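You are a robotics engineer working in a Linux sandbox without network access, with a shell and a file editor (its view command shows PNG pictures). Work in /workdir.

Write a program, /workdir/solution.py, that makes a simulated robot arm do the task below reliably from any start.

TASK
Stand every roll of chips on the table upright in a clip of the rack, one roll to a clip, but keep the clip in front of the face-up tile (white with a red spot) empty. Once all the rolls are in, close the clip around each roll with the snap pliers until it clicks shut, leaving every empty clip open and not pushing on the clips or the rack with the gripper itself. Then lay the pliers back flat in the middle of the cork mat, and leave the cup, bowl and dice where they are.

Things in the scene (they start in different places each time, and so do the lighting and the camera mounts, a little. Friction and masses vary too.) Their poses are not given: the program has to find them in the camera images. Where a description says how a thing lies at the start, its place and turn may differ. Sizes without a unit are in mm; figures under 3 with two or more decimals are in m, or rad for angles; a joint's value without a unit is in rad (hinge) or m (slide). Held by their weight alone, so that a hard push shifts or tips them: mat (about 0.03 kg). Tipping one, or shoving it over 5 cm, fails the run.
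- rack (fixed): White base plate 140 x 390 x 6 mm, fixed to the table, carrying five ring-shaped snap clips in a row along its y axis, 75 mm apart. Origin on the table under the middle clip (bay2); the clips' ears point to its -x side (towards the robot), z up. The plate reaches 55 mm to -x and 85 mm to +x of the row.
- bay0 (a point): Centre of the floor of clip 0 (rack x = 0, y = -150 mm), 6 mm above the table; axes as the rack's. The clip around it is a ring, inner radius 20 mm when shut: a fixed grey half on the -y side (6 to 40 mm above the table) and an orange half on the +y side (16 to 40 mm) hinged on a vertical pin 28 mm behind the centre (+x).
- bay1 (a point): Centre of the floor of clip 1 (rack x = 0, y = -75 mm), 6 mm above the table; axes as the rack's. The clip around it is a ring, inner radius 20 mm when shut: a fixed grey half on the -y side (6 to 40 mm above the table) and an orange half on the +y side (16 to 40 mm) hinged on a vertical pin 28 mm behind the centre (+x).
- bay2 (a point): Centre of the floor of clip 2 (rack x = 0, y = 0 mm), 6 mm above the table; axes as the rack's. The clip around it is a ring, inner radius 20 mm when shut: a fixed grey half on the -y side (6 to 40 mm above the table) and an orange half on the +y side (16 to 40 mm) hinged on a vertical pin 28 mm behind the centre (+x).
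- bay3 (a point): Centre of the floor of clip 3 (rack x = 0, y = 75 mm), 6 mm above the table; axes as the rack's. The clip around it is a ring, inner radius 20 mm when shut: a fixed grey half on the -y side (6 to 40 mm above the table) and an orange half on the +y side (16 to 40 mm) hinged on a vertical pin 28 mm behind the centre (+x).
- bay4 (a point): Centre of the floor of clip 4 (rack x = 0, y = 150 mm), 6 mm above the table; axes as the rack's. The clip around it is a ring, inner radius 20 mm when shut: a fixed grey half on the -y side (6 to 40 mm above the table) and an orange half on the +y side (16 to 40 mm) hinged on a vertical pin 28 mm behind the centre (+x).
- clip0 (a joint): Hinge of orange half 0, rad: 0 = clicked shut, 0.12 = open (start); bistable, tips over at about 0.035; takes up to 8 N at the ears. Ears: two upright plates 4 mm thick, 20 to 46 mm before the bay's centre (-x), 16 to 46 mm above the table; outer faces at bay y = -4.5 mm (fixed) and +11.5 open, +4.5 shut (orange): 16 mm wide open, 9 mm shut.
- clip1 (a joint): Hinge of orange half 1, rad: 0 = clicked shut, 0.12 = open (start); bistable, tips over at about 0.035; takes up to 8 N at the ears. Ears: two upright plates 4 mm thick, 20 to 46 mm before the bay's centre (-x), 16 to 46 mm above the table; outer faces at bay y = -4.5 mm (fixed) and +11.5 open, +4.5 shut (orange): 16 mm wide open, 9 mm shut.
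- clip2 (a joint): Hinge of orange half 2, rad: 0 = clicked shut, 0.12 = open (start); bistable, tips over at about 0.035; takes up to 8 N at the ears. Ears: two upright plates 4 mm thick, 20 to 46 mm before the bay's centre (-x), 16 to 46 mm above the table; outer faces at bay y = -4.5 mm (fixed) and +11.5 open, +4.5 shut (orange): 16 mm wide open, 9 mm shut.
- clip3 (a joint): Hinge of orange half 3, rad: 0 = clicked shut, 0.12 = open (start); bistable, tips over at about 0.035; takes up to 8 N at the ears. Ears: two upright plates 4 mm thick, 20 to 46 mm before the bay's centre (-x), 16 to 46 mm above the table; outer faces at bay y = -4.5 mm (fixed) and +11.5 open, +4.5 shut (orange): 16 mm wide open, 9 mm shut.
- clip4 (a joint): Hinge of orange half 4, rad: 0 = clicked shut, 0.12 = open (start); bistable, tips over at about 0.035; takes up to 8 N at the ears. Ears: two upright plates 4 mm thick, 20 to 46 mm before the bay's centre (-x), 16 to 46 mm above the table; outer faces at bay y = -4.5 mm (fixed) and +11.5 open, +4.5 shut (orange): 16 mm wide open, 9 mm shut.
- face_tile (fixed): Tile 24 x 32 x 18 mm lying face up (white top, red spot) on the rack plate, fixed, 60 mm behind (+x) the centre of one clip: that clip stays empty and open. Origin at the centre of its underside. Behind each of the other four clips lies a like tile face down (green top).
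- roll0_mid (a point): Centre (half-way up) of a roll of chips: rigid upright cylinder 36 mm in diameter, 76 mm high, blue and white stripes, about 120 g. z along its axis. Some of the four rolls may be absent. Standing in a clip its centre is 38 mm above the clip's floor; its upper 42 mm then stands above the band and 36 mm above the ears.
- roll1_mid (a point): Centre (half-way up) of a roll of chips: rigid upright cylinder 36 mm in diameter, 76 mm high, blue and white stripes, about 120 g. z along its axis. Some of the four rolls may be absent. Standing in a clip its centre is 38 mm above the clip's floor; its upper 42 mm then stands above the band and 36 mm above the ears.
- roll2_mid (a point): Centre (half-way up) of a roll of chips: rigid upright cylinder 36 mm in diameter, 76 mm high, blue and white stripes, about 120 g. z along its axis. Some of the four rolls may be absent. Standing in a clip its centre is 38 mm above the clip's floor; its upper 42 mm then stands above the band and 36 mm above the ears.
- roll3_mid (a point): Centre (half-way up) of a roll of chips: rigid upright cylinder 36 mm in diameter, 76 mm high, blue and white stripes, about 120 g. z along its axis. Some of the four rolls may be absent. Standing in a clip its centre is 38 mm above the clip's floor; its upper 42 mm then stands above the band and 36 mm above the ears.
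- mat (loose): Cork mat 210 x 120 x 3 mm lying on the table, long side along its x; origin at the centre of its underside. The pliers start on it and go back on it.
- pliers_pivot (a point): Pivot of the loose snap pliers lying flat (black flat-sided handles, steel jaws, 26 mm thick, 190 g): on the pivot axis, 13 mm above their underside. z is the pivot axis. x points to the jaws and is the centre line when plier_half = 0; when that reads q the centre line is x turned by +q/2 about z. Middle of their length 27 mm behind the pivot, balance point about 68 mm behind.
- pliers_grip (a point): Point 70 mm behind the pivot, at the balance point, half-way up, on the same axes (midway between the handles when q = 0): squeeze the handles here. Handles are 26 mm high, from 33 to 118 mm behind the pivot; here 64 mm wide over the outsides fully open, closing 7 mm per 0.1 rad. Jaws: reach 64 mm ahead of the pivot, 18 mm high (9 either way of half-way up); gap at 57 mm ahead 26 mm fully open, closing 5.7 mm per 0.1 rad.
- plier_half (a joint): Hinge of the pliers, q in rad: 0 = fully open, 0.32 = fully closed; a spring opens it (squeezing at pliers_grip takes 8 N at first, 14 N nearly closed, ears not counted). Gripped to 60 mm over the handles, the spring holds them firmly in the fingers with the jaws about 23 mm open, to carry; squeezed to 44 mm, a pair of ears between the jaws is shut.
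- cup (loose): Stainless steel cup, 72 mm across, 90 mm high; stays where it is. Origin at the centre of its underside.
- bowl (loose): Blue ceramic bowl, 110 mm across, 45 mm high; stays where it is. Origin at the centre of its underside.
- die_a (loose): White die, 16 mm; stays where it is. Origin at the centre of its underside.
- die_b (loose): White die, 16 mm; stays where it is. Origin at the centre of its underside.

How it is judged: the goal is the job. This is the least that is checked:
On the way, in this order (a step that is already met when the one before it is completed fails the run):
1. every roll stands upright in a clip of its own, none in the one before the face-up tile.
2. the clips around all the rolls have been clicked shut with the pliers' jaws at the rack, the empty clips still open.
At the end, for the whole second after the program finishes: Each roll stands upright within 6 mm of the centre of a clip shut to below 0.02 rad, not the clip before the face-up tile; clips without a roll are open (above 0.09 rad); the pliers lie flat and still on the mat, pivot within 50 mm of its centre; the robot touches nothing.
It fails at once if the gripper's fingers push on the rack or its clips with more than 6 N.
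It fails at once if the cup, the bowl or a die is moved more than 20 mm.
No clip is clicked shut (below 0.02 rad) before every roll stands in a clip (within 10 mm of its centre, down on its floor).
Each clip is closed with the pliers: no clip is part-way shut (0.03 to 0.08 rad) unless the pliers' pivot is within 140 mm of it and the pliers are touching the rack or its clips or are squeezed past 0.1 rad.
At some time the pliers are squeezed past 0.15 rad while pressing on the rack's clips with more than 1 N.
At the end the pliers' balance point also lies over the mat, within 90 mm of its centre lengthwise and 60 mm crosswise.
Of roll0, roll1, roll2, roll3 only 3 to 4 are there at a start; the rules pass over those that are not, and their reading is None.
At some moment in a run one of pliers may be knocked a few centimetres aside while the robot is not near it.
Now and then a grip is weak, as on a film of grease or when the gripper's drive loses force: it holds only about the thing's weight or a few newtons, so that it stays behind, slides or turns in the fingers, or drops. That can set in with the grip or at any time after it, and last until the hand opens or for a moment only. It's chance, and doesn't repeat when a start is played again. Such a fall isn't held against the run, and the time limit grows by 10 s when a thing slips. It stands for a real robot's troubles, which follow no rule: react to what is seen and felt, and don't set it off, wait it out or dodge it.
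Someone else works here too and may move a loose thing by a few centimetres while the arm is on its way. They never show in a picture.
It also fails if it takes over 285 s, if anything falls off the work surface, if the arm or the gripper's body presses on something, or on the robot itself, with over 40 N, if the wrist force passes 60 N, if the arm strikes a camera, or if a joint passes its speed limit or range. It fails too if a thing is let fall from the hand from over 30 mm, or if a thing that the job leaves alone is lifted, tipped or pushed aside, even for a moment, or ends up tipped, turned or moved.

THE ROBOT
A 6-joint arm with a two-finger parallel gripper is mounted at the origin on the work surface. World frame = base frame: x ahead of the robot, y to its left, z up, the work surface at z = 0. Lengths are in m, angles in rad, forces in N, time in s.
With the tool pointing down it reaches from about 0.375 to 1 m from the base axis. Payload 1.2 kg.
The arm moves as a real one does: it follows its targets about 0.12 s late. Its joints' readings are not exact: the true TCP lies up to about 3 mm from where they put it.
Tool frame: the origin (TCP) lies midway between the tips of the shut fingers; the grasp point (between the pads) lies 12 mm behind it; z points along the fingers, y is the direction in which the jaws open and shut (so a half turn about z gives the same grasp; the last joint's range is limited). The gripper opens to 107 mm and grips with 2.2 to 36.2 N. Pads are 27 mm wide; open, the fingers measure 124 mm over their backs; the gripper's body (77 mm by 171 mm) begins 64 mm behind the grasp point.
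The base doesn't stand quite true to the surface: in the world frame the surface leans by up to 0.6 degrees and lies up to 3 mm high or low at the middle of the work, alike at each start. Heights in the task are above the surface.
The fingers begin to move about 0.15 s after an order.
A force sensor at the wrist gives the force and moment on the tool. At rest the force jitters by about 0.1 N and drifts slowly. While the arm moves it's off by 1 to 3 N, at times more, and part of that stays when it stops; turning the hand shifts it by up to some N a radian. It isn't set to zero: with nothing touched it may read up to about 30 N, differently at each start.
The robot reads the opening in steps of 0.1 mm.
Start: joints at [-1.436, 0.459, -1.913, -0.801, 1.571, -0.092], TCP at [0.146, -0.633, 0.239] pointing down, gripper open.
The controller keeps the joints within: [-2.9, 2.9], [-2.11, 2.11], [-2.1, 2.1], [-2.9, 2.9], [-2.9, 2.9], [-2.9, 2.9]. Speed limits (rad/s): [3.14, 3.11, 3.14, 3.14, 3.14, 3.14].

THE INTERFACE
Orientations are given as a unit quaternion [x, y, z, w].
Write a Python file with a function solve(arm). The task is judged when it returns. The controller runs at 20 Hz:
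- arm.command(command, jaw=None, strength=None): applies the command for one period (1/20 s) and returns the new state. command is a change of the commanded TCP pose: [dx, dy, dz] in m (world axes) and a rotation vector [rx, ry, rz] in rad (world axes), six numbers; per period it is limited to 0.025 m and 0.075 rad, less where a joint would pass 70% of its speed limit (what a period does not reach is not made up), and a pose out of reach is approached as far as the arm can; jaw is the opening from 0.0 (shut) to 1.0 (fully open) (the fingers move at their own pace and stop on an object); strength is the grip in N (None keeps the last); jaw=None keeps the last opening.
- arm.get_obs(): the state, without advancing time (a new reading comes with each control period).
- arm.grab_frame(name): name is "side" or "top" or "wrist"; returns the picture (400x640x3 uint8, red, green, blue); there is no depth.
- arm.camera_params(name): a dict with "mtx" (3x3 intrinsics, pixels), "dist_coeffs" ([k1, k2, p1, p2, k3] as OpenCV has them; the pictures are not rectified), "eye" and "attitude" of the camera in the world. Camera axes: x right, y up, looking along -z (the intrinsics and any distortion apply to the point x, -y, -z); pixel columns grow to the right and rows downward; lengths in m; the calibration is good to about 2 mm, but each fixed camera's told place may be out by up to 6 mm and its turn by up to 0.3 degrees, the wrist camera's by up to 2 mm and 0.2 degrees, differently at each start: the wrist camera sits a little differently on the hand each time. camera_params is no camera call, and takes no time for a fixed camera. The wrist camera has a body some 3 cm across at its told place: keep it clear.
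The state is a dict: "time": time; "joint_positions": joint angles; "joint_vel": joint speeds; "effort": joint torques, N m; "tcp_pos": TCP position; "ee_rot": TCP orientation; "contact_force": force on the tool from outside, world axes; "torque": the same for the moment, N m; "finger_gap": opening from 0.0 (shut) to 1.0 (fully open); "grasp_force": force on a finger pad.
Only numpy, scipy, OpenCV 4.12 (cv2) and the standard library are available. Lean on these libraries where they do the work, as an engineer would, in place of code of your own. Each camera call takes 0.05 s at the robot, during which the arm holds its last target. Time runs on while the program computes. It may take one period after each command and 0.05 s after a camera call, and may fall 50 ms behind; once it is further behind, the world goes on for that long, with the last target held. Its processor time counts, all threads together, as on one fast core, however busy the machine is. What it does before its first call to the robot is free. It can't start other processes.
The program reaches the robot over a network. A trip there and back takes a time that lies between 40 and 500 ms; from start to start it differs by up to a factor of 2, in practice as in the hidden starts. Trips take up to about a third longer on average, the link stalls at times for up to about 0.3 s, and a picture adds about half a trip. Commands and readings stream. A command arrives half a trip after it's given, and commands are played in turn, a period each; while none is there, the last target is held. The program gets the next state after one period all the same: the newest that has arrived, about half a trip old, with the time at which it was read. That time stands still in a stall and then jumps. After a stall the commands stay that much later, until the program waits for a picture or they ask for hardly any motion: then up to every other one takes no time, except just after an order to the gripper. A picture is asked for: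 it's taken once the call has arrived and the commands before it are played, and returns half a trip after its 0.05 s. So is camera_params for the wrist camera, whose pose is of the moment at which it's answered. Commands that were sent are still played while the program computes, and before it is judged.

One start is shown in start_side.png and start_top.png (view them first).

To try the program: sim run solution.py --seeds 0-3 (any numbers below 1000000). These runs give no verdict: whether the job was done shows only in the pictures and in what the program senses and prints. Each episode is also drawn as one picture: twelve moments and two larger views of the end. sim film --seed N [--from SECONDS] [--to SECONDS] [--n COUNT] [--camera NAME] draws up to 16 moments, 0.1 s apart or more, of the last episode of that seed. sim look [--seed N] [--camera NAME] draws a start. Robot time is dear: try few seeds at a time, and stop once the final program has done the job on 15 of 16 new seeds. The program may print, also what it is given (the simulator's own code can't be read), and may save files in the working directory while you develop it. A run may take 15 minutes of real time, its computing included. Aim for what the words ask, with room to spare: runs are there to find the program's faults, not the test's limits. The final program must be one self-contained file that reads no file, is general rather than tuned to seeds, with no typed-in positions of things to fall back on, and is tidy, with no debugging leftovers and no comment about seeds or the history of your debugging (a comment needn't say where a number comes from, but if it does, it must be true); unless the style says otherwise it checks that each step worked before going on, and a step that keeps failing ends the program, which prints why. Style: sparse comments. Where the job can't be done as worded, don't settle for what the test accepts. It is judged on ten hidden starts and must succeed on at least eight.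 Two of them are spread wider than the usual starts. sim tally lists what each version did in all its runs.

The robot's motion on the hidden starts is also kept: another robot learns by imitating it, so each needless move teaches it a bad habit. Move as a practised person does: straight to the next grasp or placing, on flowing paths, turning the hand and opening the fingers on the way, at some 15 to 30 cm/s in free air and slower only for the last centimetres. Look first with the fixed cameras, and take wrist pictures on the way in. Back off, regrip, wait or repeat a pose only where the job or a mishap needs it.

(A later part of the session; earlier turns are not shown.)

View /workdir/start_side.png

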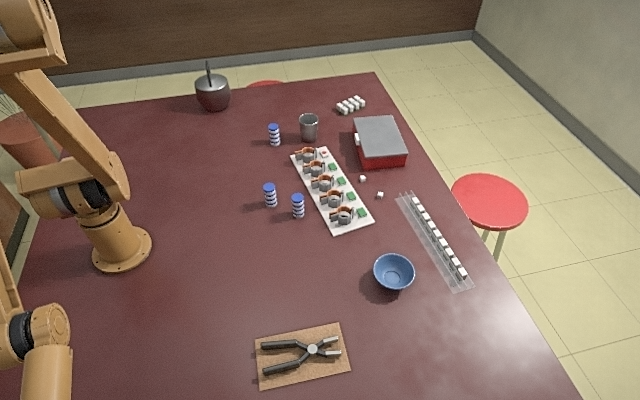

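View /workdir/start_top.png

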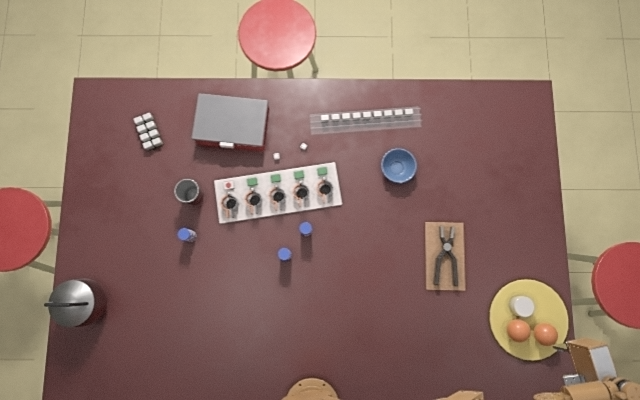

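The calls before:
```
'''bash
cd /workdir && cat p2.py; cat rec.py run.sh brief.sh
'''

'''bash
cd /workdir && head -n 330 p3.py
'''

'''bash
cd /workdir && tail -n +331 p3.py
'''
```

```text

# ---------------------------------------------------------------- motion

def rounded(points, radius):
    """Dense path along a polyline whose corners are cut by parabolas."""
    points = np.array(points)
    points = points[np.r_[True, np.linalg.norm(np.diff(points, axis=0), axis=1) > 1e-4]]
    path, u = [points[0]], np.linspace(0, 1, 30)[:, None]
    for i in range(1, len(points) - 1):
        ends = []
        for j in (i - 1, i + 1):
            leg = points[j] - points[i]
            ends.append(points[i] + leg * min(radius / np.linalg.norm(leg), .95 if j in (0, len(points) - 1) else .5))
        path.extend((1 - u) ** 2 * ends[0] + 2 * u * (1 - u) * points[i] + u ** 2 * ends[1])
    path = np.array(path + [points[-1]])
    length = travelled(path)
    return resample(np.linspace(0, length[-1], max(int(length[-1] / .0015), 30)), length, path)


def travelled(path):
    return np.r_[0, np.cumsum(np.linalg.norm(np.diff(path, axis=0), axis=1) + 1e-9)]


def resample(at, knots, values):
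    return np.column_stack([np.interp(at, knots, column) for column in values.T])


class Hand:
    """The arm, driven along smooth joint paths; keeps track of the commanded pose."""

    def __init__(self, arm):
        self.arm = arm
        self.obs = arm.get_obs()
        self.pose = self.measured()
        self.yaw = self.tilt = None
        self.order, self.adrift = {}, False
        self.cameras = {name: arm.camera_params(name) for name in ("top", "side", "wrist")}
        self.mounts = {name: Pose(np.array(told["eye"]), Rotation.from_quat(told["attitude"]))
                       for name, told in self.cameras.items()}
        self.mounts["wrist"] = self.pose.inv() * self.mounts["wrist"]

    @property
    def pos(self):
        return self.pose.pos

    @property
    def gap(self):
        return self.obs["finger_gap"] * FULL_GAP

    @property
    def force(self):
        return np.array(self.obs["contact_force"])

    @property
    def grip(self):
        return self.obs["grasp_force"]

    def measured(self):
        return Pose(np.array(self.obs["tcp_pos"]), Rotation.from_quat(self.obs["ee_rot"]))

    def fingers(self, gap, strength=None):
        """The order goes out with the next command."""
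        self.order = {"jaw": gap / FULL_GAP, "strength": strength}

    def step(self, pose):
        change = np.r_[pose.pos - self.pos, (pose.rot * self.pose.rot.inv()).as_rotvec()]
        self.obs = self.arm.command(change, **self.order)
        self.pose, self.order = pose, {}

    def hold(self, seconds, until=lambda: False):
        for _ in range(round(seconds / DT)):
            if until():
                return True
            self.step(self.pose)
        return until()

    def look(self, name="wrist"):
        if name != "wrist":
            return View(self.arm.grab_frame(name), self.cameras[name], self.mounts[name])
        for _ in range(3):
            self.hold(.1)
            image = self.arm.grab_frame(name)
            self.obs = self.arm.get_obs()
            if np.abs(self.obs["joint_vel"]).max() < .04:
                break
        tcp, half = self.measured(), self.gap / 2
        slip = self.pose.inv() * tcp
        note('look', slip.pos * 1e3, slip.rot.as_rotvec(), np.abs(self.obs["joint_vel"]).max(), _, 'gap', self.gap * 1e3, self.grip)
        if self.adrift or np.linalg.norm(slip.pos) > .003 or slip.rot.magnitude() > .008:
            self.pose, self.adrift = tcp, False
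        view = View(image, self.cameras[name], tcp * self.mounts[name])
        view.tcp = tcp
        for side in (1, -1):
            view.hide(tcp(box((-.012, .013), (side * half, side * (half + .009)), (-.07, 0))), 2)
            view.hide(tcp(box((-.012, .012), (side * (half - .002), side * (half + .035)), (-.07, -.061))), 2)
        view.hide(tcp(box((-.04, .011), (-.085, .085), (-.076, -.075))), 2)
        return view

    def move(self, points, yaw=None, tilt=None, radius=.04, **pace):
        """Flow through the points, turning the hand while it travels sideways."""
        path = rounded([self.pos, *points], radius)
        progress = travelled(path * [1, 1, .05])
        u = progress / progress[-1]
        u = u * u * (3 - 2 * u)
        start = np.array([self.yaw, self.tilt])
        end = np.array([self.yaw if yaw is None else yaw, self.tilt if tilt is None else tilt])
        base = inverse(path[-1], *end)[0]
        end[0] = base + wrap(end[0] - base)
        angles = start + u[:, None] * (end - start)
        if not reachable(path[-1], *end, margin=.02):
            raise Failed(f"{path[-1].round(3)} is out of reach")
        done = self.play(np.unwrap(inverse(path, *angles.T), axis=0), **pace)
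        self.yaw, self.tilt = resample([done], np.arange(len(path)), angles)[0]
        return done == len(path) - 1

    def swing_in(self, pos, yaw, tilt, **pace):
        """First move. Pointing down, the hand only gets within 0.6 m of the base with the wrist link
        folded back, so the wrist swings over on the way. The target drifts a little in the singularity."""
        start, end = np.array(self.obs["joint_positions"]), inverse(pos, yaw, tilt)
        u = np.linspace(0, 1, 500)
        joints = start + u[:, None] * (end - start)
        hurry = .6 * np.sin(2 * np.pi * u) / (2 * np.pi)
        joints[:, 3] += hurry * (end - start)[3]
        joints[:, 4] -= hurry * (end - start)[4]
        joints[:, 1] -= .17 * np.sin(np.pi * u ** 2)
        self.play(joints, **pace)
        if self.obs["joint_positions"][4] > 0:
            raise Failed("the wrist did not swing over")
        self.yaw, self.tilt, self.adrift = yaw, tilt, True

    def play(self, joints, slow=(), stop=lambda: False, gap=None):
        """Run a dense joint path within the speed limits; `slow` lists (last so many metres, speed).
        The fingers go to `gap` half-way. Returns the index reached, short of the end if `stop` came true."""
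        joints = np.clip(joints, .01 - JOINT_RANGE, JOINT_RANGE - .01)
        poses = forward(joints)
        length = travelled(poses.pos)
        speed = np.full(len(joints) - 1, SPEED)
        for distance, limit in slow:
            speed[length[1:] > length[-1] - distance] = limit
        turned = (poses.rot[1:] * poses.rot[:-1].inv()).magnitude()
        shortest = np.max([np.diff(length) / speed, turned / TURN_SPEED, np.abs(np.diff(joints, axis=0)).max(1) / 2], 0)
        ds = np.hypot(np.diff(length), .12 * turned)
        heading = np.diff(poses.pos, axis=0) / ds[:, None]
        bend = np.linalg.norm(np.diff(heading, axis=0), axis=1) / ds[1:] + 1e-6
        v2 = np.r_[0, np.minimum((ds / shortest)[1:] ** 2, 2 * ACCEL / bend), 0]
        ramp = 2 * ACCEL * np.r_[0, np.cumsum(ds)]
        v2 = np.minimum(np.minimum.accumulate(v2 - ramp) + ramp, np.minimum.accumulate((v2 + ramp)[::-1])[::-1] - ramp)
        v = np.sqrt(np.maximum(v2, 1e-10))
        times = np.r_[0, np.cumsum(2 * ds / (v[1:] + v[:-1]))]
        index = np.arange(len(joints), dtype=float)
        clock = np.arange(0, times[-1] + 2 * DT, DT)
        if joints[0, 4] > 0:  # no command may fall on the wrist's singularity
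            clock += (np.interp(0, -joints[:, 4], times) + DT / 2) % DT
        ticks = gaussian_filter1d(np.interp(clock, times, index), 1, mode="nearest", radius=1)
        ticks[-1] = index[-1]
        targets = forward(resample(ticks, index, joints))
        for i, tick in enumerate(ticks):
            if gap is not None and i == len(ticks) // 2:
                self.fingers(gap)
            self.step(Pose(targets.pos[i], targets.rot[i]))
            if stop():
                return min(tick, index[-1] - 1e-3)
        return index[-1]

import pickle as _pk, os as _os, time as _tm, traceback as _tb
np.set_printoptions(precision=4,suppress=True,linewidth=200)
_R=[None]
def note(*a):
    r=_R[0]; print('%.1f #%d'%(r.log[-1][3]['time'] if r.log else 0,len(r.frames)-1),*[round(float(x),4) if isinstance(x,float) else x for x in a])
class _Rec:
    def __init__(s,a): s.a=a; s.log=[]; s.frames=[]; s.params={}
    def get_obs(s): return s.a.get_obs()
    def command(s,c,jaw=None,strength=None):
        jaw,strength=_tamper(s,jaw,strength)
        o=s.a.command(c,jaw=jaw,strength=strength); s.log.append((np.array(c),jaw,strength,o)); return o
    def grab_frame(s,n):
        f=s.a.grab_frame(n); s.frames.append(dict(name=n,img=f,obs=s.a.get_obs(),i=len(s.log))); return f
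    def camera_params(s,n):
        p=s.a.camera_params(n); s.params.setdefault(n,p); return p
def _tamper(s,j,st): return j,st
_solve=solve
_init=Job.__init__
def _i(self,a): _R.append(self); _init(self,a)
Job.__init__=_i
def solve(arm):
    r=_R[0]=_Rec(arm)
    try: _solve(r)
    except Exception: print(_tb.format_exc())
    note("END"); globals()["_tamper"]=lambda s,j,st:(j,st)
    try:
        j=_R[1];h=j.hand
        if not j.shut: r.grab_frame('top'); r.grab_frame('side')
        else:
            h.move([level(h.pos,.17),j.bay(2,-.01,-.02,.17)],j.rack.yaw,.15); v=h.look(); k=fit(v,lambda e:rack_outline(e,j.spare),j.rack,.003,.005)[0]
            out=[]
            rolls=[k.inv()(x.pos) for x in find_standing(v,k.pos+UP*.006,.22)]
            for y in BAY_Y:
                sc=[]
                for a in np.arange(-.02,.145,.01):
                    pts=flat([.028,y,0],-a)(box(np.linspace(-.072,-.055,8),[.0025],[EAR_Z])); sc.append((v.colours(v.project(k(pts))[None])[0]@[1,0,-.6]).mean())
                near=[round(float(span(x,Y*y))*1e3,1) for x in rolls if span(x,Y*y)<.03]
                out.append((round(-.02+.01*int(np.argmax(sc)),2),near))
            print('INSPECT spare',j.spare,'total',j.total,out)
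    except Exception: print(_tb.format_exc())
    f='/workdir/d/r%d_%d.pkl'%(_tm.time()%100000,_os.getpid()); print('LOG',f)
    _pk.dump((r.log,r.frames,r.params),open(f,'wb'))
cat p1.py p2.py p3.py rec.py $2 > t.py; sim run t.py --seeds $1 > out.txt; grep -v -e ' look ' -e drawn -e printed: out.txt | sed 's/(forces smoothed.*limit)//'
grep -e '^seed.*ran' -e peaks -e ' s: ' -e Stopped -e INSPECT -e LOG -e ' end ' -e Error -e 'line ' -e shift_roll -e survey -e fail out.txt | sed 's/(forces smoothed.*limit)//'
```

```text

# ---------------------------------------------------------------- the job

TRIES = 5
TRAVEL_Z = .125
ROLL_GRIP_Z, ROLL_GAP, ROLL_FORCE = .063, .054, 14
SEAT = (.0002, .0015)  # middle of an open clip
PLIERS_GAP, CARRY_GAP, SHUT_GAP, PLIERS_FORCE = .086, .062, .044, 32
PLIERS_PADS = np.array([-GRIP_BACK, 0, .018])
JAW_TIPS = np.array([JAW_REACH, 0, PLIERS_H / 2])
JAW_Z, JAW_X, CLEAR_X, OPEN_Y = .033, -.031, -.062, .0044  # the jaws' tips, from the centre of a bay
FINGER_POINTS = box((-.014, 0, .014), (-.039, -.03, -.02, .02, .03, .039), (0, -.015, -.035, -.06))
BODY_POINTS = np.r_[box((-.039, 0, .039), np.linspace(-.086, .086, 7), (-.076, -.11, -.15)),
                    box((.06, .098), (-.042, 0), (-.137, -.177))]


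def is_fallen(roll):
    return roll.axis[2] < .99


def tcp_for(pads, yaw, tilt):
    return Pose(pads, hand_turn(yaw, tilt)) * flat(UP * PAD_DEPTH)


def middle(roll):
    return roll(UP * ROLL_H / 2)


class Job:
    def __init__(self, arm):
        self.hand = Hand(arm)
        top, side = self.hand.look("top"), self.hand.look("side")
        rack = find_rack(top) or find_rack(side)
        self.mat = find_mat(top, WORK_CENTRE, WORK_REACH) or find_mat(side, WORK_CENTRE, WORK_REACH)
        self.pliers = self.mat and (find_pliers(top, self.mat(UP * MAT_Z), .1) or find_pliers(side, self.mat(UP * MAT_Z), .1))
        self.cup, self.bowl = find_round(top, CUP_R, CUP_H), find_round(top, BOWL_R, BOWL_H)
        self.rolls = find_standing(top, WORK_CENTRE, WORK_REACH)
        if len(self.rolls) < 4:  # glare may hide one from above
            self.rolls += [roll for roll in find_standing(side, WORK_CENTRE, WORK_REACH, .24)
                           if all(span(roll.pos, other.pos) > .04 for other in self.rolls)]
        if not (rack and self.pliers and 0 < len(self.rolls) < 5):
            raise Failed("cannot make out the rack, the rolls, the mat or the pliers")
        self.rack, self.spare = rack
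        self.total = len(self.rolls)
        self.filled, self.shut = set(), set()
        self.held = self.as_gripped = None
        self.rack_from = {}
        self.rack_fits = self.mishaps = self.shifts = 0
        note('rack', self.rack.pos, self.rack.yaw, self.spare, [r.pos[:2] for r in self.rolls])

    def run(self):
        done = False
        while not done:
            progress = len(self.filled) + len(self.shut)
            try:
                done = self.next_step()
            except Mishap as what:
                print(f"{self.hand.obs['time']:.1f} s: {what}")
                self.mishaps += 1
                if self.mishaps > TRIES:
                    raise Failed(f"a step keeps failing: {what}")
            if len(self.filled) + len(self.shut) > progress:
                self.mishaps = 0

    def next_step(self):
        if len(self.filled) < self.total:
            self.stow_roll()
        elif self.held is None:
            self.pick_pliers()
        elif self.filled - self.shut:
            self.shut_clip(min(self.filled - self.shut))
        else:
            self.return_pliers()
            return True
        return False

    def bay(self, bay, x=0., y=0., z=0.):
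        return self.rack([x, BAY_Y[bay] + y, z])

    def on_table(self, pos):
        return level(pos, self.rack.pos[2] - (pos - self.rack.pos)[:2] @ self.rack.axis[:2])

    def over_rack(self, points, margin=0.):
        local = self.rack.inv()(points)
        return (np.abs(local[..., 0] - .015) < .07 + margin) & (np.abs(local[..., 1]) < .195 + margin)

    def posts(self, but=None):
        """Tall things in the way, as (place, radius, height)."""
        rolls = [(middle(roll), ROLL_H / 2, middle(roll)[2] + ROLL_R) if is_fallen(roll) else (roll.pos, ROLL_R, ROLL_H)
                 for roll in self.rolls if roll is not but]
        return (rolls + [(self.bay(bay), ROLL_R, FLOOR_Z + ROLL_H) for bay in self.filled]
                + [(self.cup, CUP_R + .004, CUP_H), (self.bowl, BOWL_R, BOWL_H)])

    def pushed(self, direction, limit):
        """A test for a force from outside along `direction`, counted from now."""
        zero = self.hand.force
        return lambda: (self.hand.force - zero) @ direction > limit

    def go_over(self, pos, yaw, tilt, gap):
        hand = self.hand
        if hand.yaw is None:
            hand.swing_in(pos, yaw, tilt, gap=gap)
        else:
            if hand.pos[2] < .1 and (span(hand.pos, pos) < .06 or abs(hand.tilt) > .5):
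                hand.move([level(hand.pos, .11)])
            hand.move([level(hand.pos, max(hand.pos[2], pos[2])), pos], yaw, tilt, gap=gap)

    def lookouts(self):
        """Pictures from the top camera with the arm drawn aside, first one way, then the other."""
        for bearing in (-.9, .9):
            self.go_over(along(bearing) * .48 + UP * .2, bearing / 2, 0, None)
            self.hand.hold(.1)
            yield self.hand.look("top")

    # Rolls

    def stow_roll(self):
        if not self.rolls:
            self.survey()
        fallen = [roll for roll in self.rolls if is_fallen(roll) or self.over_rack(roll.pos)]
        roll, bay = self.next_roll(fallen[:1] or self.rolls)
        roll = self.approach_roll(roll, bay)
        if is_fallen(roll):
            self.stand_up(roll)
        elif not self.has_landed(roll):
            self.pick_roll(roll, bay)
            self.seat_roll(bay)

    def grasp_for(self, roll, bay):
        """Heading, tilt and cost of the best grasp that reaches both the roll and the bay: clear of the
        roll's neighbours, square to the rack, and tilted only as far as distant places call for."""
        turns, tilts = np.meshgrid(np.linspace(-1.6, 1.6, 33), np.arange(0, .6, .05))
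        yaws, cost = self.rack.yaw + turns, np.abs(turns) + 4 * tilts
        for pos, radius, height in self.posts(roll):
            if height > .04:
                x, y = np.abs(along(yaws) @ (pos - roll.pos)), np.abs(along(yaws + np.pi / 2) @ (pos - roll.pos))
                room = np.hypot(np.maximum(x - .015 - .03 * np.sin(tilts), 0), np.maximum(y - ROLL_GAP / 2 - .01, 0))
                cost += 300 * np.maximum(.012 + radius - room, 0)
        for z in (.05, TRAVEL_Z + EAR_Z):
            cost += 100 * ~reachable(level(middle(roll), z), yaws, tilts, .1)
            cost += 100 * ~reachable(self.bay(bay, .015, z=z), self.rack.yaw, tilts, .08)
        best = cost.argmin()
        return yaws.flat[best], tilts.flat[best], cost.flat[best]

    def next_roll(self, rolls):
        """First roll and bay of the shortest tour that stows these rolls."""
        spots = {bay: self.bay(bay) for bay in range(5) if bay != self.spare and bay not in self.filled}
        carry = {(i, bay): span(roll.pos, spots[bay]) + .07 * self.grasp_for(roll, bay)[2]
                 for i, roll in enumerate(rolls) for bay in spots}
        fetch = {(i, bay): span(roll.pos, spot) for i, roll in enumerate(rolls)
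                 for bay, spot in {**spots, None: self.hand.pos}.items()}
        tours = [(order, bays) for order in permutations(range(len(rolls))) for bays in permutations(spots, len(rolls))]
        order, bays = min(tours, key=lambda t: sum(carry[k] for k in zip(*t)) + sum(fetch[k] for k in zip(t[0], (None, *t[1]))))
        return rolls[order[0]], bays[0]

    def approach_roll(self, roll, bay):
        """Stop above a roll and look at it; follow it if it has been moved."""
        for _ in range(3):
            yaw, tilt, _ = self.grasp_for(roll, bay)
            hover = level(middle(roll), TRAVEL_Z + EAR_Z * self.over_rack(middle(roll), .02))
            self.go_over(hover + (UP - along(yaw)) * .02 * max(self.mishaps - 1, 0), yaw, tilt, ROLL_GAP)
            found = self.sight_roll(self.hand.look(), roll)
            if found is None:
                self.rolls = []
                raise Mishap("a roll is not where it was")
            note('roll', (found.pos - roll.pos) * 1e3, middle(found), found.axis)
            self.rolls = [found if other is roll else other for other in self.rolls]
            roll = found
            if is_fallen(roll) or span(roll.pos, self.hand.pos) < .04:
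                break
        return roll

    def sight_roll(self, view, roll):
        """Find a roll again in a wrist picture, and note any neighbour that has been moved."""
        place = self.on_table(middle(roll))
        known = [roll] + [other for other in self.rolls if other is not roll]
        for bay in self.filled:
            view.hide(roll_hull(flat(self.bay(bay, *SEAT, FLOOR_Z))), 5)
        for z in (0, .04) if self.over_rack(place, .03) else (0,):
            seen = []
            for other in find_standing(view, place + UP * z, .11):
                if self.over_rack(other.pos):
                    other = surest([fit(view, roll_outline, other, (.003, .003, .008), (.05, .05, 1e-4), (4, 2, 2))], .55)
                seen += [other] if other else []
            costs = np.array([[min(span(a.pos, b.pos), .09) ** .5 for b in seen] for a in known])
            pairs = {i: seen[j] for i, j in zip(*linear_sum_assignment(costs)) if span(known[i].pos, seen[j].pos) < .09}
            if 0 in pairs:
                self.rolls = [pairs[i] if i and i in pairs and span(pairs[i].pos, r.pos) > .02 else r for i, r in enumerate(known)]
                return pairs[0]
        for other in known[1:]:
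            view.hide(roll_hull(other), 5)
        if not self.over_rack(place, .03) and not is_fallen(roll):
            glaring = surest(fit_cap(view, place, ANY, (18, 8, 3, 2)), .75)
            if glaring:
                return glaring
        for patch in blue_patches(view, place + UP * .035, .13)[:2]:
            found = find_fallen(view, patch, place[2], .085 if self.over_rack(patch, .04) else .04)
            if found:
                return self.with_depth(view, found)
        return None

    def with_depth(self, view, roll):
        """One picture says little about how high a fallen roll lies: go by the table, or by a second picture."""
        hand, centre = self.hand, middle(roll)
        floor = self.on_table(centre)[2]
        if not self.over_rack(centre, .04) and abs(roll.axis[2]) < .2:
            rot = Rotation.align_vectors([level(roll.axis, 0)], [UP])[0]
            return Pose(view.on_plane(view.project(centre), floor + ROLL_R)[0], rot) * flat(-UP * ROLL_H / 2)
        hand.move([level(centre - along(hand.yaw) * .07, hand.pos[2])])
        second = hand.look()
        again = find_fallen(second, view.on_plane(view.project(centre), floor + .045)[0], floor, .085)
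        if again is None:
            return None
        rays = np.column_stack([centre - view.eye, second.eye - middle(again)])
        centre = view.eye + rays[:, 0] * np.linalg.lstsq(rays, second.eye - view.eye)[0][0]
        return Pose(centre, roll.rot) * flat(-UP * ROLL_H / 2)

    def survey(self):
        """Find the rolls that are not yet in their clips."""
        for view in self.lookouts():
            self.rolls = [roll for roll in find_standing(view, WORK_CENTRE, WORK_REACH)
                          if all(span(roll.pos, self.bay(bay)) > .03 for bay in self.filled)]
            for roll in self.rolls + [flat(self.bay(bay, z=FLOOR_Z)) for bay in self.filled]:
                view.hide(roll_hull(roll), 1)
            fallen = [Pose(self.on_table(patch) + UP * ROLL_R - X * ROLL_H / 2, about(Y, np.pi / 2))
                      for patch in blue_patches(view, WORK_CENTRE + UP * .03, WORK_REACH) if span(patch, self.bowl) > .02]
            self.rolls = (self.rolls + fallen)[:self.total - len(self.filled)]
            note('survey', [(middle(r), is_fallen(r)) for r in self.rolls])
            if self.rolls:
                return
        raise Mishap("cannot find a missing roll")

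    def has_landed(self, roll):
        """Count a roll in that has slipped into a clip that it may use."""
        for bay in set(range(5)) - {self.spare}:
            off = roll.pos - self.bay(bay, *SEAT, FLOOR_Z)
            if span(off, 0) < .007 and abs(off[2]) < .008:
                self.rolls = [other for other in self.rolls if other is not roll]
                self.filled.add(bay)
                return True
        return False

    def grasp_roll(self, roll, pads, yaw, tilt):
        """Bring the middle of the pads to `pads` and grip."""
        hand = self.hand
        tcp, start = tcp_for(pads, yaw, tilt).pos, hand.pos
        if not hand.move([level(tcp, min(start[2], tcp[2] + .048)), tcp], yaw, tilt, radius=.02,
                         slow=[(.015, .08)], stop=self.pushed(UP, 7)):
            hand.move([level(hand.pos, start[2])])
            raise Mishap("the fingers met something on the way to a roll")
        hand.fingers(0, ROLL_FORCE)
        hand.hold(1.2, until=lambda: self.roll_lost() or hand.grip > 1 and hand.gap < 2 * ROLL_R + .002)
        if abs(hand.gap - 2 * ROLL_R) > .003:
            self.let_go(ROLL_GAP)
            raise Mishap("the fingers did not close on the roll")
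        self.rolls = [other for other in self.rolls if other is not roll]
        held = hand.pose.inv() * roll
        self.held = Pose(held.pos - Y * middle(held)[1], held.rot)

    def pick_roll(self, roll, bay):
        yaw, tilt, _ = self.grasp_for(roll, bay)
        if abs(yaw - self.hand.yaw) < .15 and abs(tilt - self.hand.tilt) < .06:
            yaw, tilt = self.hand.yaw, self.hand.tilt
        self.grasp_roll(roll, roll(UP * ROLL_GRIP_Z), yaw, tilt)
        self.held = Pose(self.held.pos, hand_turn(0, tilt).inv())

    def roll_lost(self):
        return self.hand.gap < 2 * ROLL_R - .005

    def let_go(self, gap):
        self.hand.fingers(gap)
        self.hand.hold(.2)
        self.held = None

    def carry_roll(self, points, yaw=None, tilt=None, stop=lambda: False, **pace):
        hand = self.hand
        done = not self.roll_lost() and hand.move(points, yaw, tilt, stop=lambda: self.roll_lost() or stop(), **pace)
        self.check_roll()
        return done

    def check_roll(self):
        if self.roll_lost():
            self.rolls.append(flat(self.on_table(middle(self.hand.measured() * self.held))))
            self.held = None
            self.hand.fingers(ROLL_GAP)
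            raise Mishap("a roll slipped from the fingers")

    def sight_bay(self):
        """Measure the held roll and the rack in one picture, so that the camera's errors cancel."""
        hand = self.hand
        view = hand.look()
        self.check_roll()
        guess = view.tcp * self.held
        roll, share = fit(view, roll_outline, guess, .002, (.004, .015, 1e-4), (4, 2, 2))
        if share < .8:
            slid = [guess * Pose(UP * (ROLL_GRIP_Z + dz), about(Y, swing)) * flat(-UP * ROLL_GRIP_Z)
                    for dz in (-.018, -.012, -.006, 0, .006, .012) for swing in (-.12, 0, .12)]
            roll, share = max([(roll, share + .05)] + [fit(view, roll_outline, g, (.004, .002, .003), (.004, .06, 1e-4), (6, 3, 2))
                                                       for g in slid], key=lambda f: f[1])
        note('held', share, (view.tcp.inv()(roll.pos) - self.held.pos) * 1e3, roll.axis)
        for other in [roll] + self.rolls + [flat(self.bay(bay, *SEAT, FLOOR_Z)) for bay in self.filled]:
            view.hide(roll_hull(other))
        if share > .75:
            # The fingers centre the roll, which shows how far to the side the camera really sits.
            aside = Y * np.clip(view.tcp.inv()(roll(UP * ROLL_GRIP_Z))[1], -.004, .004) / (self.rack_fits + 1)
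            hand.mounts["wrist"] = flat(-aside) * hand.mounts["wrist"]
            view.eye = view.eye - view.tcp.rot.apply(aside)
            self.held = flat(-aside) * view.tcp.inv() * roll
        for reaches in ((6, 3, 2), (28, 14, 6, 3, 2))[not self.rack_fits:]:
            rack, share = fit(view, lambda eye: rack_outline(eye, self.spare), self.rack,
                              (.008, .008, .003), (.004, .004, .015), reaches)
            note('rack', hand.tilt, share, (rack.pos - self.rack.pos) * 1e3, rack.pos, rack.yaw, rack.axis)
            if share > .6:
                if not self.rack_fits:
                    self.correct_top_camera(flat(level(rack.pos - self.rack.pos, 0)))
                self.rack, self.rack_fits = rack, self.rack_fits + 1
                return
        if not self.rack_fits:
            raise Failed("cannot make out the rack from the wrist")

    def correct_top_camera(self, fix):
        self.hand.mounts["top"] = fix * self.hand.mounts["top"]
        self.rolls = [fix * roll for roll in self.rolls]
        self.cup, self.bowl, self.mat, self.pliers = fix(self.cup), fix(self.bowl), fix * self.mat, fix * self.pliers

    def seat_roll(self, bay):
        hand = self.hand
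        hover = self.bay(bay, *SEAT, EAR_Z + .018) - hand_turn(self.rack.yaw, hand.tilt).apply(self.held.pos)
        way = np.linspace(hand.pos, hover, 40)
        crowded = self.over_rack(hand.pos) or any(span(way, pos).min() < radius + ROLL_R + .02
```

```text
                                                  for pos, radius, height in self.posts() if height > .05)
        top = hover[2] + (.045 if crowded else .006)
        self.carry_roll([level(hand.pos, top), level(hover, top), hover], self.rack.yaw, radius=.04 if crowded else .05)
        for _ in range(3):
            self.sight_bay()
            lean = (self.rack.rot.inv() * hand.pose.rot * self.held.rot).apply(UP)[0]
            tilt = hand.tilt + lean if abs(lean) > .03 and reachable(hover, hand.yaw, hand.tilt + lean) else hand.tilt
            mouth = self.bay(bay, *SEAT, .04) - hand_turn(self.rack.yaw, tilt).apply(self.held(UP * .017)) + UP * .017
            seat = mouth - UP * (.04 - FLOOR_Z - .001)
            seat[2] = max(seat[2], self.bay(bay, z=.044)[2] + .014 * abs(np.sin(tilt)))
            note('shift', (mouth - hand.pos) * 1e3, lean)
            blocked = self.pushed(UP, 5)
            if abs(tilt - hand.tilt) > 0:
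                self.carry_roll([mouth + UP * .016], self.rack.yaw, tilt)
            if (self.carry_roll([mouth + UP * .014, seat], self.rack.yaw, radius=.008, slow=[(.042, .06)], stop=blocked)
                    or hand.measured().pos[2] < seat[2] + .006):
                self.let_go(ROLL_GAP)
                self.filled.add(bay)
                self.rack_from[bay] = self.rack
                return
            print(f"{hand.obs['time']:.1f} s: a roll caught on clip {bay}")
            self.carry_roll([level(hand.pos, hover[2])])
        raise Failed(f"a roll will not go into clip {bay}")

    # A fallen roll is gripped with the hand leaning one way and stood up by leaning it the other way.

    def has_room(self, pads, yaw, tilt, but):
        """Can the hand come down from above to this pose of its pads?"""
        tcp = tcp_for(pads, yaw, tilt)
        if not reachable(np.array([tcp.pos, level(tcp.pos, TRAVEL_Z + .03)]), yaw, tilt, .12).all():
            return False
        q = inverse(tcp.pos, yaw, tilt)
        if tcp(-UP * HAND)[2] - WRIST_LINK * np.cos(q[1] - q[2] + q[3]) < .15:
            return False
        clips = [(self.bay(bay, x, y), radius, EAR_Z) for bay in range(5) for x, y, radius in
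                 ((0, .002, .027), (.028, 0, .006), (-.028, .004, .012), (-.04, .004, .012), (TILE_X, 0, .02))]
        places, radii, heights = map(np.array, zip(*self.posts(but), *clips))
        heights[-len(clips) + 4::5] = .024
        floor = self.on_table(pads)[2]
        for points, margin in ((tcp(FINGER_POINTS), .003), (tcp(BODY_POINTS), .018)):
            below = np.max([(heights * (span(points[:, None], places) < radii + margin + .002)).max(1),
                            FLOOR_Z * self.over_rack(points, margin),
                            .03 * (span(points, self.pliers(-X * PLIERS_MID)) < .095 + margin),
                            .1 * (self.rack.inv()(points)[:, 0] > .1) * (margin > .01) * abs(tilt)], 0)
            if (points[:, 2] < floor + below + margin).any():
                return False
        return True

    def free_spots(self, near, but):
        """Clear places on the table between the robot and the rack, nearest first."""
        spots = np.array([r * along(bearing) for r in np.arange(.38, .6, .035) for bearing in np.arange(-.6, .8, .08)])
        clear = (self.rack.inv()(spots)[:, 0] < -.115) & (span(spots, self.mat.pos) > .17)
        for pos, radius, _ in self.posts(but):
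            clear &= span(spots, pos) > radius + .06
        return [self.on_table(spot) for spot in sorted(spots[clear], key=lambda spot: span(spot, near))]

    def grasps(self, roll, goal):
        """Ways to grip a fallen roll and raise its axis to `goal`, as (pads, yaw, tilt, tilt at the end)."""
        heading, rise = np.arctan2(roll.axis[1], roll.axis[0]), np.arcsin(roll.axis[2])
        ways = [(abs(tilt) + abs(tilt + swing) + abs(2 * tilt + swing) + .2 * abs(yaw), yaw, tilt, tilt + swing)
                for yaw, swing in ((wrap(heading + np.pi), rise - goal), (heading, goal - rise))
                for tilt in (-swing / 2, *np.arange(-.9, 1, .3)) if max(abs(tilt), abs(tilt + swing)) < .95]
        for _, yaw, tilt, end in sorted(ways):
            pads = (middle(roll) + roll.axis * offset + UP * lift
                    for lift in (.002, .006, .01) for offset in (0, .012, -.012, .024, -.024))
            pads = next((p for p in pads if self.has_room(p, yaw, tilt, roll)), None)
            if pads is not None:
                yield pads, yaw, tilt, end

    def stand_up(self, roll):
        """Stand a fallen roll on the table or, failing that, lay it where there is room to do so."""
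        spots = self.free_spots(middle(roll), roll)[:25]
        for goal, height in ((np.pi / 2, ROLL_H / 2), (0, ROLL_R)):
            for pads, yaw, tilt, end in self.grasps(roll, goal):
                grip = hand_turn(yaw, tilt).inv().apply(pads - middle(roll))
                lean = np.pi / 4 * np.sign(-roll.axis @ along(yaw))
                for centre in np.array(spots).reshape(-1, 3) + UP * height:
                    for turn in sorted(np.arange(-1.8, 1.9, .45), key=lambda turn: abs(turn - yaw)):
                        if (self.has_room(centre + hand_turn(turn, end).apply(grip), turn, end, roll)
                                and (goal or self.has_room(centre + UP * .006, turn, lean, roll))):
                            return self.shift_roll(roll, pads, (yaw, tilt), centre, (turn, end))
        raise Failed("a roll has fallen where the hand cannot get at it")

    def shift_roll(self, roll, pads, grasp, centre, release):
        hand = self.hand
        note('shift_roll', pads, grasp, centre, release)
        self.go_over(level(tcp_for(pads, *grasp).pos, max(TRAVEL_Z, pads[2] + .07)), *grasp, ROLL_GAP + .004)
        self.grasp_roll(roll, pads, *grasp)
        end = centre + UP * .001 - hand_turn(*release).apply(middle(self.held))
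        high = TRAVEL_Z + .025
        self.carry_roll([level(hand.pos, high)])
        self.carry_roll([level(end, TRAVEL_Z + .02)], *release)
        self.carry_roll([end], slow=[(.02, .04)], stop=self.pushed(UP, 8))
        roll = hand.pose * self.held
        self.rolls.append(roll if is_fallen(roll) else flat(self.on_table(centre)))
        self.let_go(ROLL_GAP + .004)
        self.shifts += 1
        if self.shifts > 2 * TRIES:
            raise Failed("a fallen roll will not stay upright")

    # Pliers

    def pliers_tilt(self):
        """Clips near the base are only in reach with the fingers swung back."""
        pads = np.array([self.bay(bay, CLEAR_X - .012 - JAW_REACH - GRIP_BACK, 0, .035) for bay in self.filled])
        for tilt in -np.arange(0, .5, .05):
            if reachable(pads + hand_turn(self.rack.yaw, tilt).apply(UP * PAD_DEPTH), self.rack.yaw, tilt, .04).all():
                return tilt
        raise Failed("the clips are too near the base for the pliers")

    def yaw_over(self, pliers):
        """The hand faces the jaws, unless they point so nearly at the base that its last joint cannot follow."""
        return pliers.yaw + np.pi * (abs(inverse(pliers(PLIERS_PADS), pliers.yaw, 0)[5]) > JOINT_RANGE[5] - .06)

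    def pick_pliers(self):
        hand, tilt = self.hand, self.pliers_tilt()
        for _ in range(3):
            hover = level(self.pliers(PLIERS_PADS), TRAVEL_Z + .02 * self.mishaps)
            self.go_over(hover, self.yaw_over(self.pliers), tilt, PLIERS_GAP)
            view = hand.look()
            mat = span(hover, self.mat.pos) < .12 and find_again(view, flat(self.on_table(self.mat.pos), self.mat.yaw), mat_outline, find_mat)
            self.mat = mat or self.mat
            floor = mat.pos[2] + MAT_Z if mat else self.on_table(hover)[2]
            pliers = find_again(view, flat(level(self.pliers.pos, floor), self.pliers.yaw), pliers_outline, find_pliers)
            if pliers is None:
                self.pliers = next(filter(None, (find_pliers(v, WORK_CENTRE, .45) for v in self.lookouts())), self.pliers)
                raise Mishap("the pliers are not where they were")
            note('pliers', pliers.pos, pliers.yaw, pliers.axis, 'mat', self.mat.pos, self.mat.yaw, bool(mat))
            self.pliers = pliers = flat(pliers.pos, pliers.yaw)
            if span(pliers(PLIERS_PADS), hover) < .04 and abs(wrap(self.yaw_over(pliers) - hand.yaw)) < .5:
                break
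        if not self.shut and self.stray_rolls():
            raise Mishap("not every roll is in its clip")
        if self.over_rack(pliers(box((-.084, -.056), (-.054, .054), [0])), .003).any():
            raise Failed("the pliers lie too close to the rack to be picked up")
        grasp = tcp_for(pliers(PLIERS_PADS), self.yaw_over(pliers), tilt).pos
        grasp[2] = max(grasp[2], self.on_table(grasp)[2] + .005) + .01 * abs(tilt)
        if not hand.move([level(grasp, .06), grasp], self.yaw_over(pliers), slow=[(.02, .08)], stop=self.pushed(UP, 8)):
            hand.move([level(hand.pos, TRAVEL_Z)])
            raise Mishap("the fingers met something on the way to the pliers")
        hand.fingers(CARRY_GAP, PLIERS_FORCE)
        if not hand.hold(1, until=lambda: hand.gap < CARRY_GAP + .001 and hand.grip > 4):
            self.let_go(PLIERS_GAP)
            raise Mishap("the fingers did not get hold of the pliers")
        self.held = self.as_gripped = hand.pose.inv() * pliers * flat(X * .0005)
        if abs(wrap(pliers.yaw - hand.yaw)) > np.pi / 2:
            self.turn_pliers()

    def turn_pliers(self):
        """Pliers held the wrong way round are laid down turned, to be gripped the right way."""
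        hand = self.hand
        spot = hand.pos
        self.carry_pliers([spot + UP * .015])
        self.carry_pliers([spot + UP * .016], inverse(spot, hand.yaw, 0)[0] + .55 * np.sign(-inverse(spot, hand.yaw, 0)[5]))
        self.lay_down([spot + UP * .0005])

    def stray_rolls(self):
        """With the arm at the mat the top camera sees the rack: look for rolls outside it and for bare clip floors."""
        view = self.hand.look("top")
        seen = find_standing(view, WORK_CENTRE, WORK_REACH)
        self.rolls = [roll for roll in seen if all(span(roll.pos, self.bay(bay)) > .03 for bay in self.filled)]
        floors = view.colours(view.project(self.rack(box([0], BAY_Y, [FLOOR_Z])))[None])[0]
        self.filled -= {bay for bay in self.filled if floors[bay].max() < 80 and floors[bay] @ BLUE < 8
                        and all(span(roll.pos, self.bay(bay)) > .03 for roll in seen)}
        note('check', [self.rack.inv()(r.pos)[:2] for r in seen], self.filled)
        self.rolls = self.rolls[:4 - len(self.filled)]
        self.total = max(self.total, len(self.filled) + len(self.rolls))
        return len(self.filled) < self.total

    def pliers_lost(self):
        return self.hand.grip < .3 and self.hand.gap < CARRY_GAP + .001

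    def check_pliers(self):
        hand = self.hand
        if self.pliers_lost() and not hand.hold(.1, until=lambda: not self.pliers_lost()):
            pliers = hand.measured() * self.held
            self.pliers, self.held = flat(self.on_table(pliers.pos), pliers.yaw), None
            raise Mishap("the pliers slipped from the fingers")

    def carry_pliers(self, points, yaw=None, stop=lambda: False, **pace):
        done = self.hand.move(points, yaw, stop=lambda: self.pliers_lost() or stop(), **pace)
        if not done and not stop():
            self.check_pliers()
            raise Mishap("the grip on the pliers faltered")
        return done

    def sight_pliers(self):
        """Measure how the handles lie in the fingers. Returns the picture and whether they lie well."""
        hand = self.hand
        view = hand.look()
        self.check_pliers()
        q = np.clip((.0663 - hand.gap) / .0835, 0, .32)
        grip = flat(-X * GRIP_BACK)
        for shift, play, reaches, least in ((.002, .0003, (6, 3, 2), .6 if self.mishaps else .48), (.008, .004, (20, 10, 5, 3, 2), .5)):
            pose, share = fit(view, lambda eye: placed(pliers_outline(grip(eye), q, True), grip.inv()), view.tcp * self.as_gripped * grip,
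                              (shift, .001, play), (.003, play * 8, .01), reaches)
            held = view.tcp.inv() * pose * grip.inv()
            d = self.as_gripped.inv() * held
            note('in hand', share, d(grip.pos) * 1e3 + X * 70, d.rot.as_rotvec(), 'tip', held(JAW_TIPS) * 1e3)
            if share > least:
                self.held = held
                break
        for rear, front, width in pliers_bars(q)[0]:
            view.hide((view.tcp * self.held)(np.r_[rear + box((0,), (-width, width), (0, -PLIERS_H)), front + box((.03,), (-width, width), (0, -PLIERS_H))]))
        slip = (self.as_gripped * grip).inv() * self.held * grip
        return view, share > least and np.linalg.norm(slip.pos) < .012 and slip.rot.magnitude() < .12

    def pliers_yaw(self, yaw):
        """The hand's heading that gives the held pliers this heading."""
        return yaw - Pose(X, hand_turn(0, self.hand.tilt) * self.held.rot).yaw

    def jaws_at(self, bay, x, y, z=JAW_Z):
        """TCP position that puts the tips of the jaws, square to the rack, at this point of a bay."""
        tips = self.rack_from.get(bay, self.rack)([x, BAY_Y[bay] + y, z])
        pos = tips - hand_turn(self.pliers_yaw(self.rack.yaw), self.hand.tilt).apply(self.held(JAW_TIPS))
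        return level(pos, max(pos[2], self.on_table(pos)[2] + .015))

    def back_out(self):
        """Waypoints, if any are needed, that draw the jaws back from the clips."""
        x, y, _ = self.rack.inv()((self.hand.pose * self.held)(JAW_TIPS))
        depth = x - CLEAR_X + .008
        return [self.hand.pos - along(self.rack.yaw) * depth] if depth > .012 and abs(y) < .16 else []

    def swing_height(self, yaw):
        """Pliers that have far to turn sweep a wide circle, so they go over the rolls."""
        return .115 if abs(wrap(yaw - self.hand.yaw)) > 1.1 else .07

    def lay_down(self, points, yaw=None):
        self.carry_pliers(points, yaw, slow=[(.02, .06)], stop=self.pushed(UP, 12))
        pliers = self.hand.pose * self.held
        self.pliers = flat(pliers.pos, pliers.yaw)
        self.let_go(PLIERS_GAP)

    def regrip(self, why):
        """Put the pliers on the table before the rack, so as to take a fresh hold."""
        back = (self.back_out() or [self.hand.pos - along(self.rack.yaw) * .008])[0]
        underside = (self.hand.pose * self.as_gripped)(-X * GRIP_BACK)
        self.lay_down([back, self.on_table(back) + UP * (self.hand.pos - underside)[2]])
        raise Mishap(why)

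    def shut_clip(self, bay):
        hand, yaw = self.hand, self.rack.yaw
        aside = OPEN_Y + .002 * (0, 0, 1, -1)[self.mishaps % 4]
        way = self.back_out()
        if not way:
            front = self.jaws_at(bay, CLEAR_X, aside)
            across = self.rack.inv()(hand.pos)[1] - BAY_Y[bay]
            via = self.jaws_at(bay, CLEAR_X - .025, np.clip(across, -.06, .06), self.swing_height(yaw))
            self.carry_pliers([level(hand.pos, via[2]), via, front], self.pliers_yaw(yaw))
            if not self.sight_pliers()[1]:
                self.regrip("the pliers have shifted in the fingers")
        lined_up = self.jaws_at(bay, CLEAR_X - .008 if way else CLEAR_X + .006, aside)
        blocked = self.pushed(-along(yaw), 6)
        if not self.carry_pliers(way + [lined_up, self.jaws_at(bay, JAW_X, aside)], self.pliers_yaw(yaw),
                                 radius=.018 if way else .004, slow=[(.02, .06)], stop=blocked):
            self.carry_pliers([self.jaws_at(bay, CLEAR_X - .01, aside)])
            raise Mishap(f"the jaws met the ears of clip {bay}")
        zero = hand.force
        hand.fingers(SHUT_GAP, PLIERS_FORCE)
        hand.hold(.05)
        hand.move([self.jaws_at(bay, JAW_X - .002, 0)])
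        # Shut ears stop the handles just short of the ordered gap, with a force well over the spring's.
        clicked = hand.hold(.7, until=lambda: hand.gap < SHUT_GAP + .0018 and hand.grip > 20.5)
        stalled = hand.gap > SHUT_GAP + .0018
        note('  sq', bay, hand.gap * 1e3, hand.grip, self.rack.rot.inv().apply(hand.force - zero))
        hand.fingers(CARRY_GAP)
        hand.hold(.2)
        if clicked:
            self.shut.add(bay)
        if not self.sight_pliers()[1] or stalled:
            self.regrip("the grip on the pliers is too weak" if stalled else "the pliers have shifted in the fingers")
        if not clicked:
            raise Mishap(f"the jaws missed the ears of clip {bay}")

    def resting_place(self):
        """TCP position and heading that lay the held pliers along the middle of the mat."""
        yaw = self.hand.yaw + wrap(2 * (self.mat.yaw - self.hand.yaw)) / 2
        pos = self.mat.pos + UP * (MAT_Z + .0005) - along(yaw) * (GRIP_BACK - PLIERS_MID)
        return pos - hand_turn(self.pliers_yaw(yaw), self.hand.tilt).apply(self.held(-X * GRIP_BACK)), self.pliers_yaw(yaw)

    def return_pliers(self):
        hand = self.hand
        rest, yaw = self.resting_place()
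        way = [point - along(self.rack.yaw) * .02 + UP * .01 for point in self.back_out()] or [level(hand.pos, self.swing_height(yaw))]
        if self.rack.inv()(hand.pos)[1] > BAY_Y[min(self.filled)] - .06:
            way.append(self.jaws_at(min(self.filled), CLEAR_X - .025, -.06, self.swing_height(yaw)))
        self.carry_pliers(way + [rest + UP * .07], yaw)
        view, _ = self.sight_pliers()
        mat = find_again(view, self.mat, mat_outline, find_mat)
        note('mat', mat and (mat.pos - self.mat.pos) * 1e3)
        if mat and span(mat.pos, self.mat.pos) > .006:
            self.mat = flat(level(mat.pos, self.mat.pos[2]), mat.yaw)
        rest, yaw = self.resting_place()
        self.lay_down([rest + UP * .04, rest], yaw)
        hand.move([level(hand.pos, .075)])
        view = hand.look()
        pliers = find_again(view, self.pliers, pliers_outline, find_pliers)
        note('end', pliers and self.mat.inv()(pliers.pos))
        if pliers is None or span(pliers(-X * PLIERS_MID), self.mat.pos) > .015:
            self.pliers = pliers or self.pliers
            raise Mishap("the pliers do not lie in the middle of the mat")


def solve(arm):
    try:
        Job(arm).run()
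    except Failed as reason:
        print("Stopped:", reason)
```

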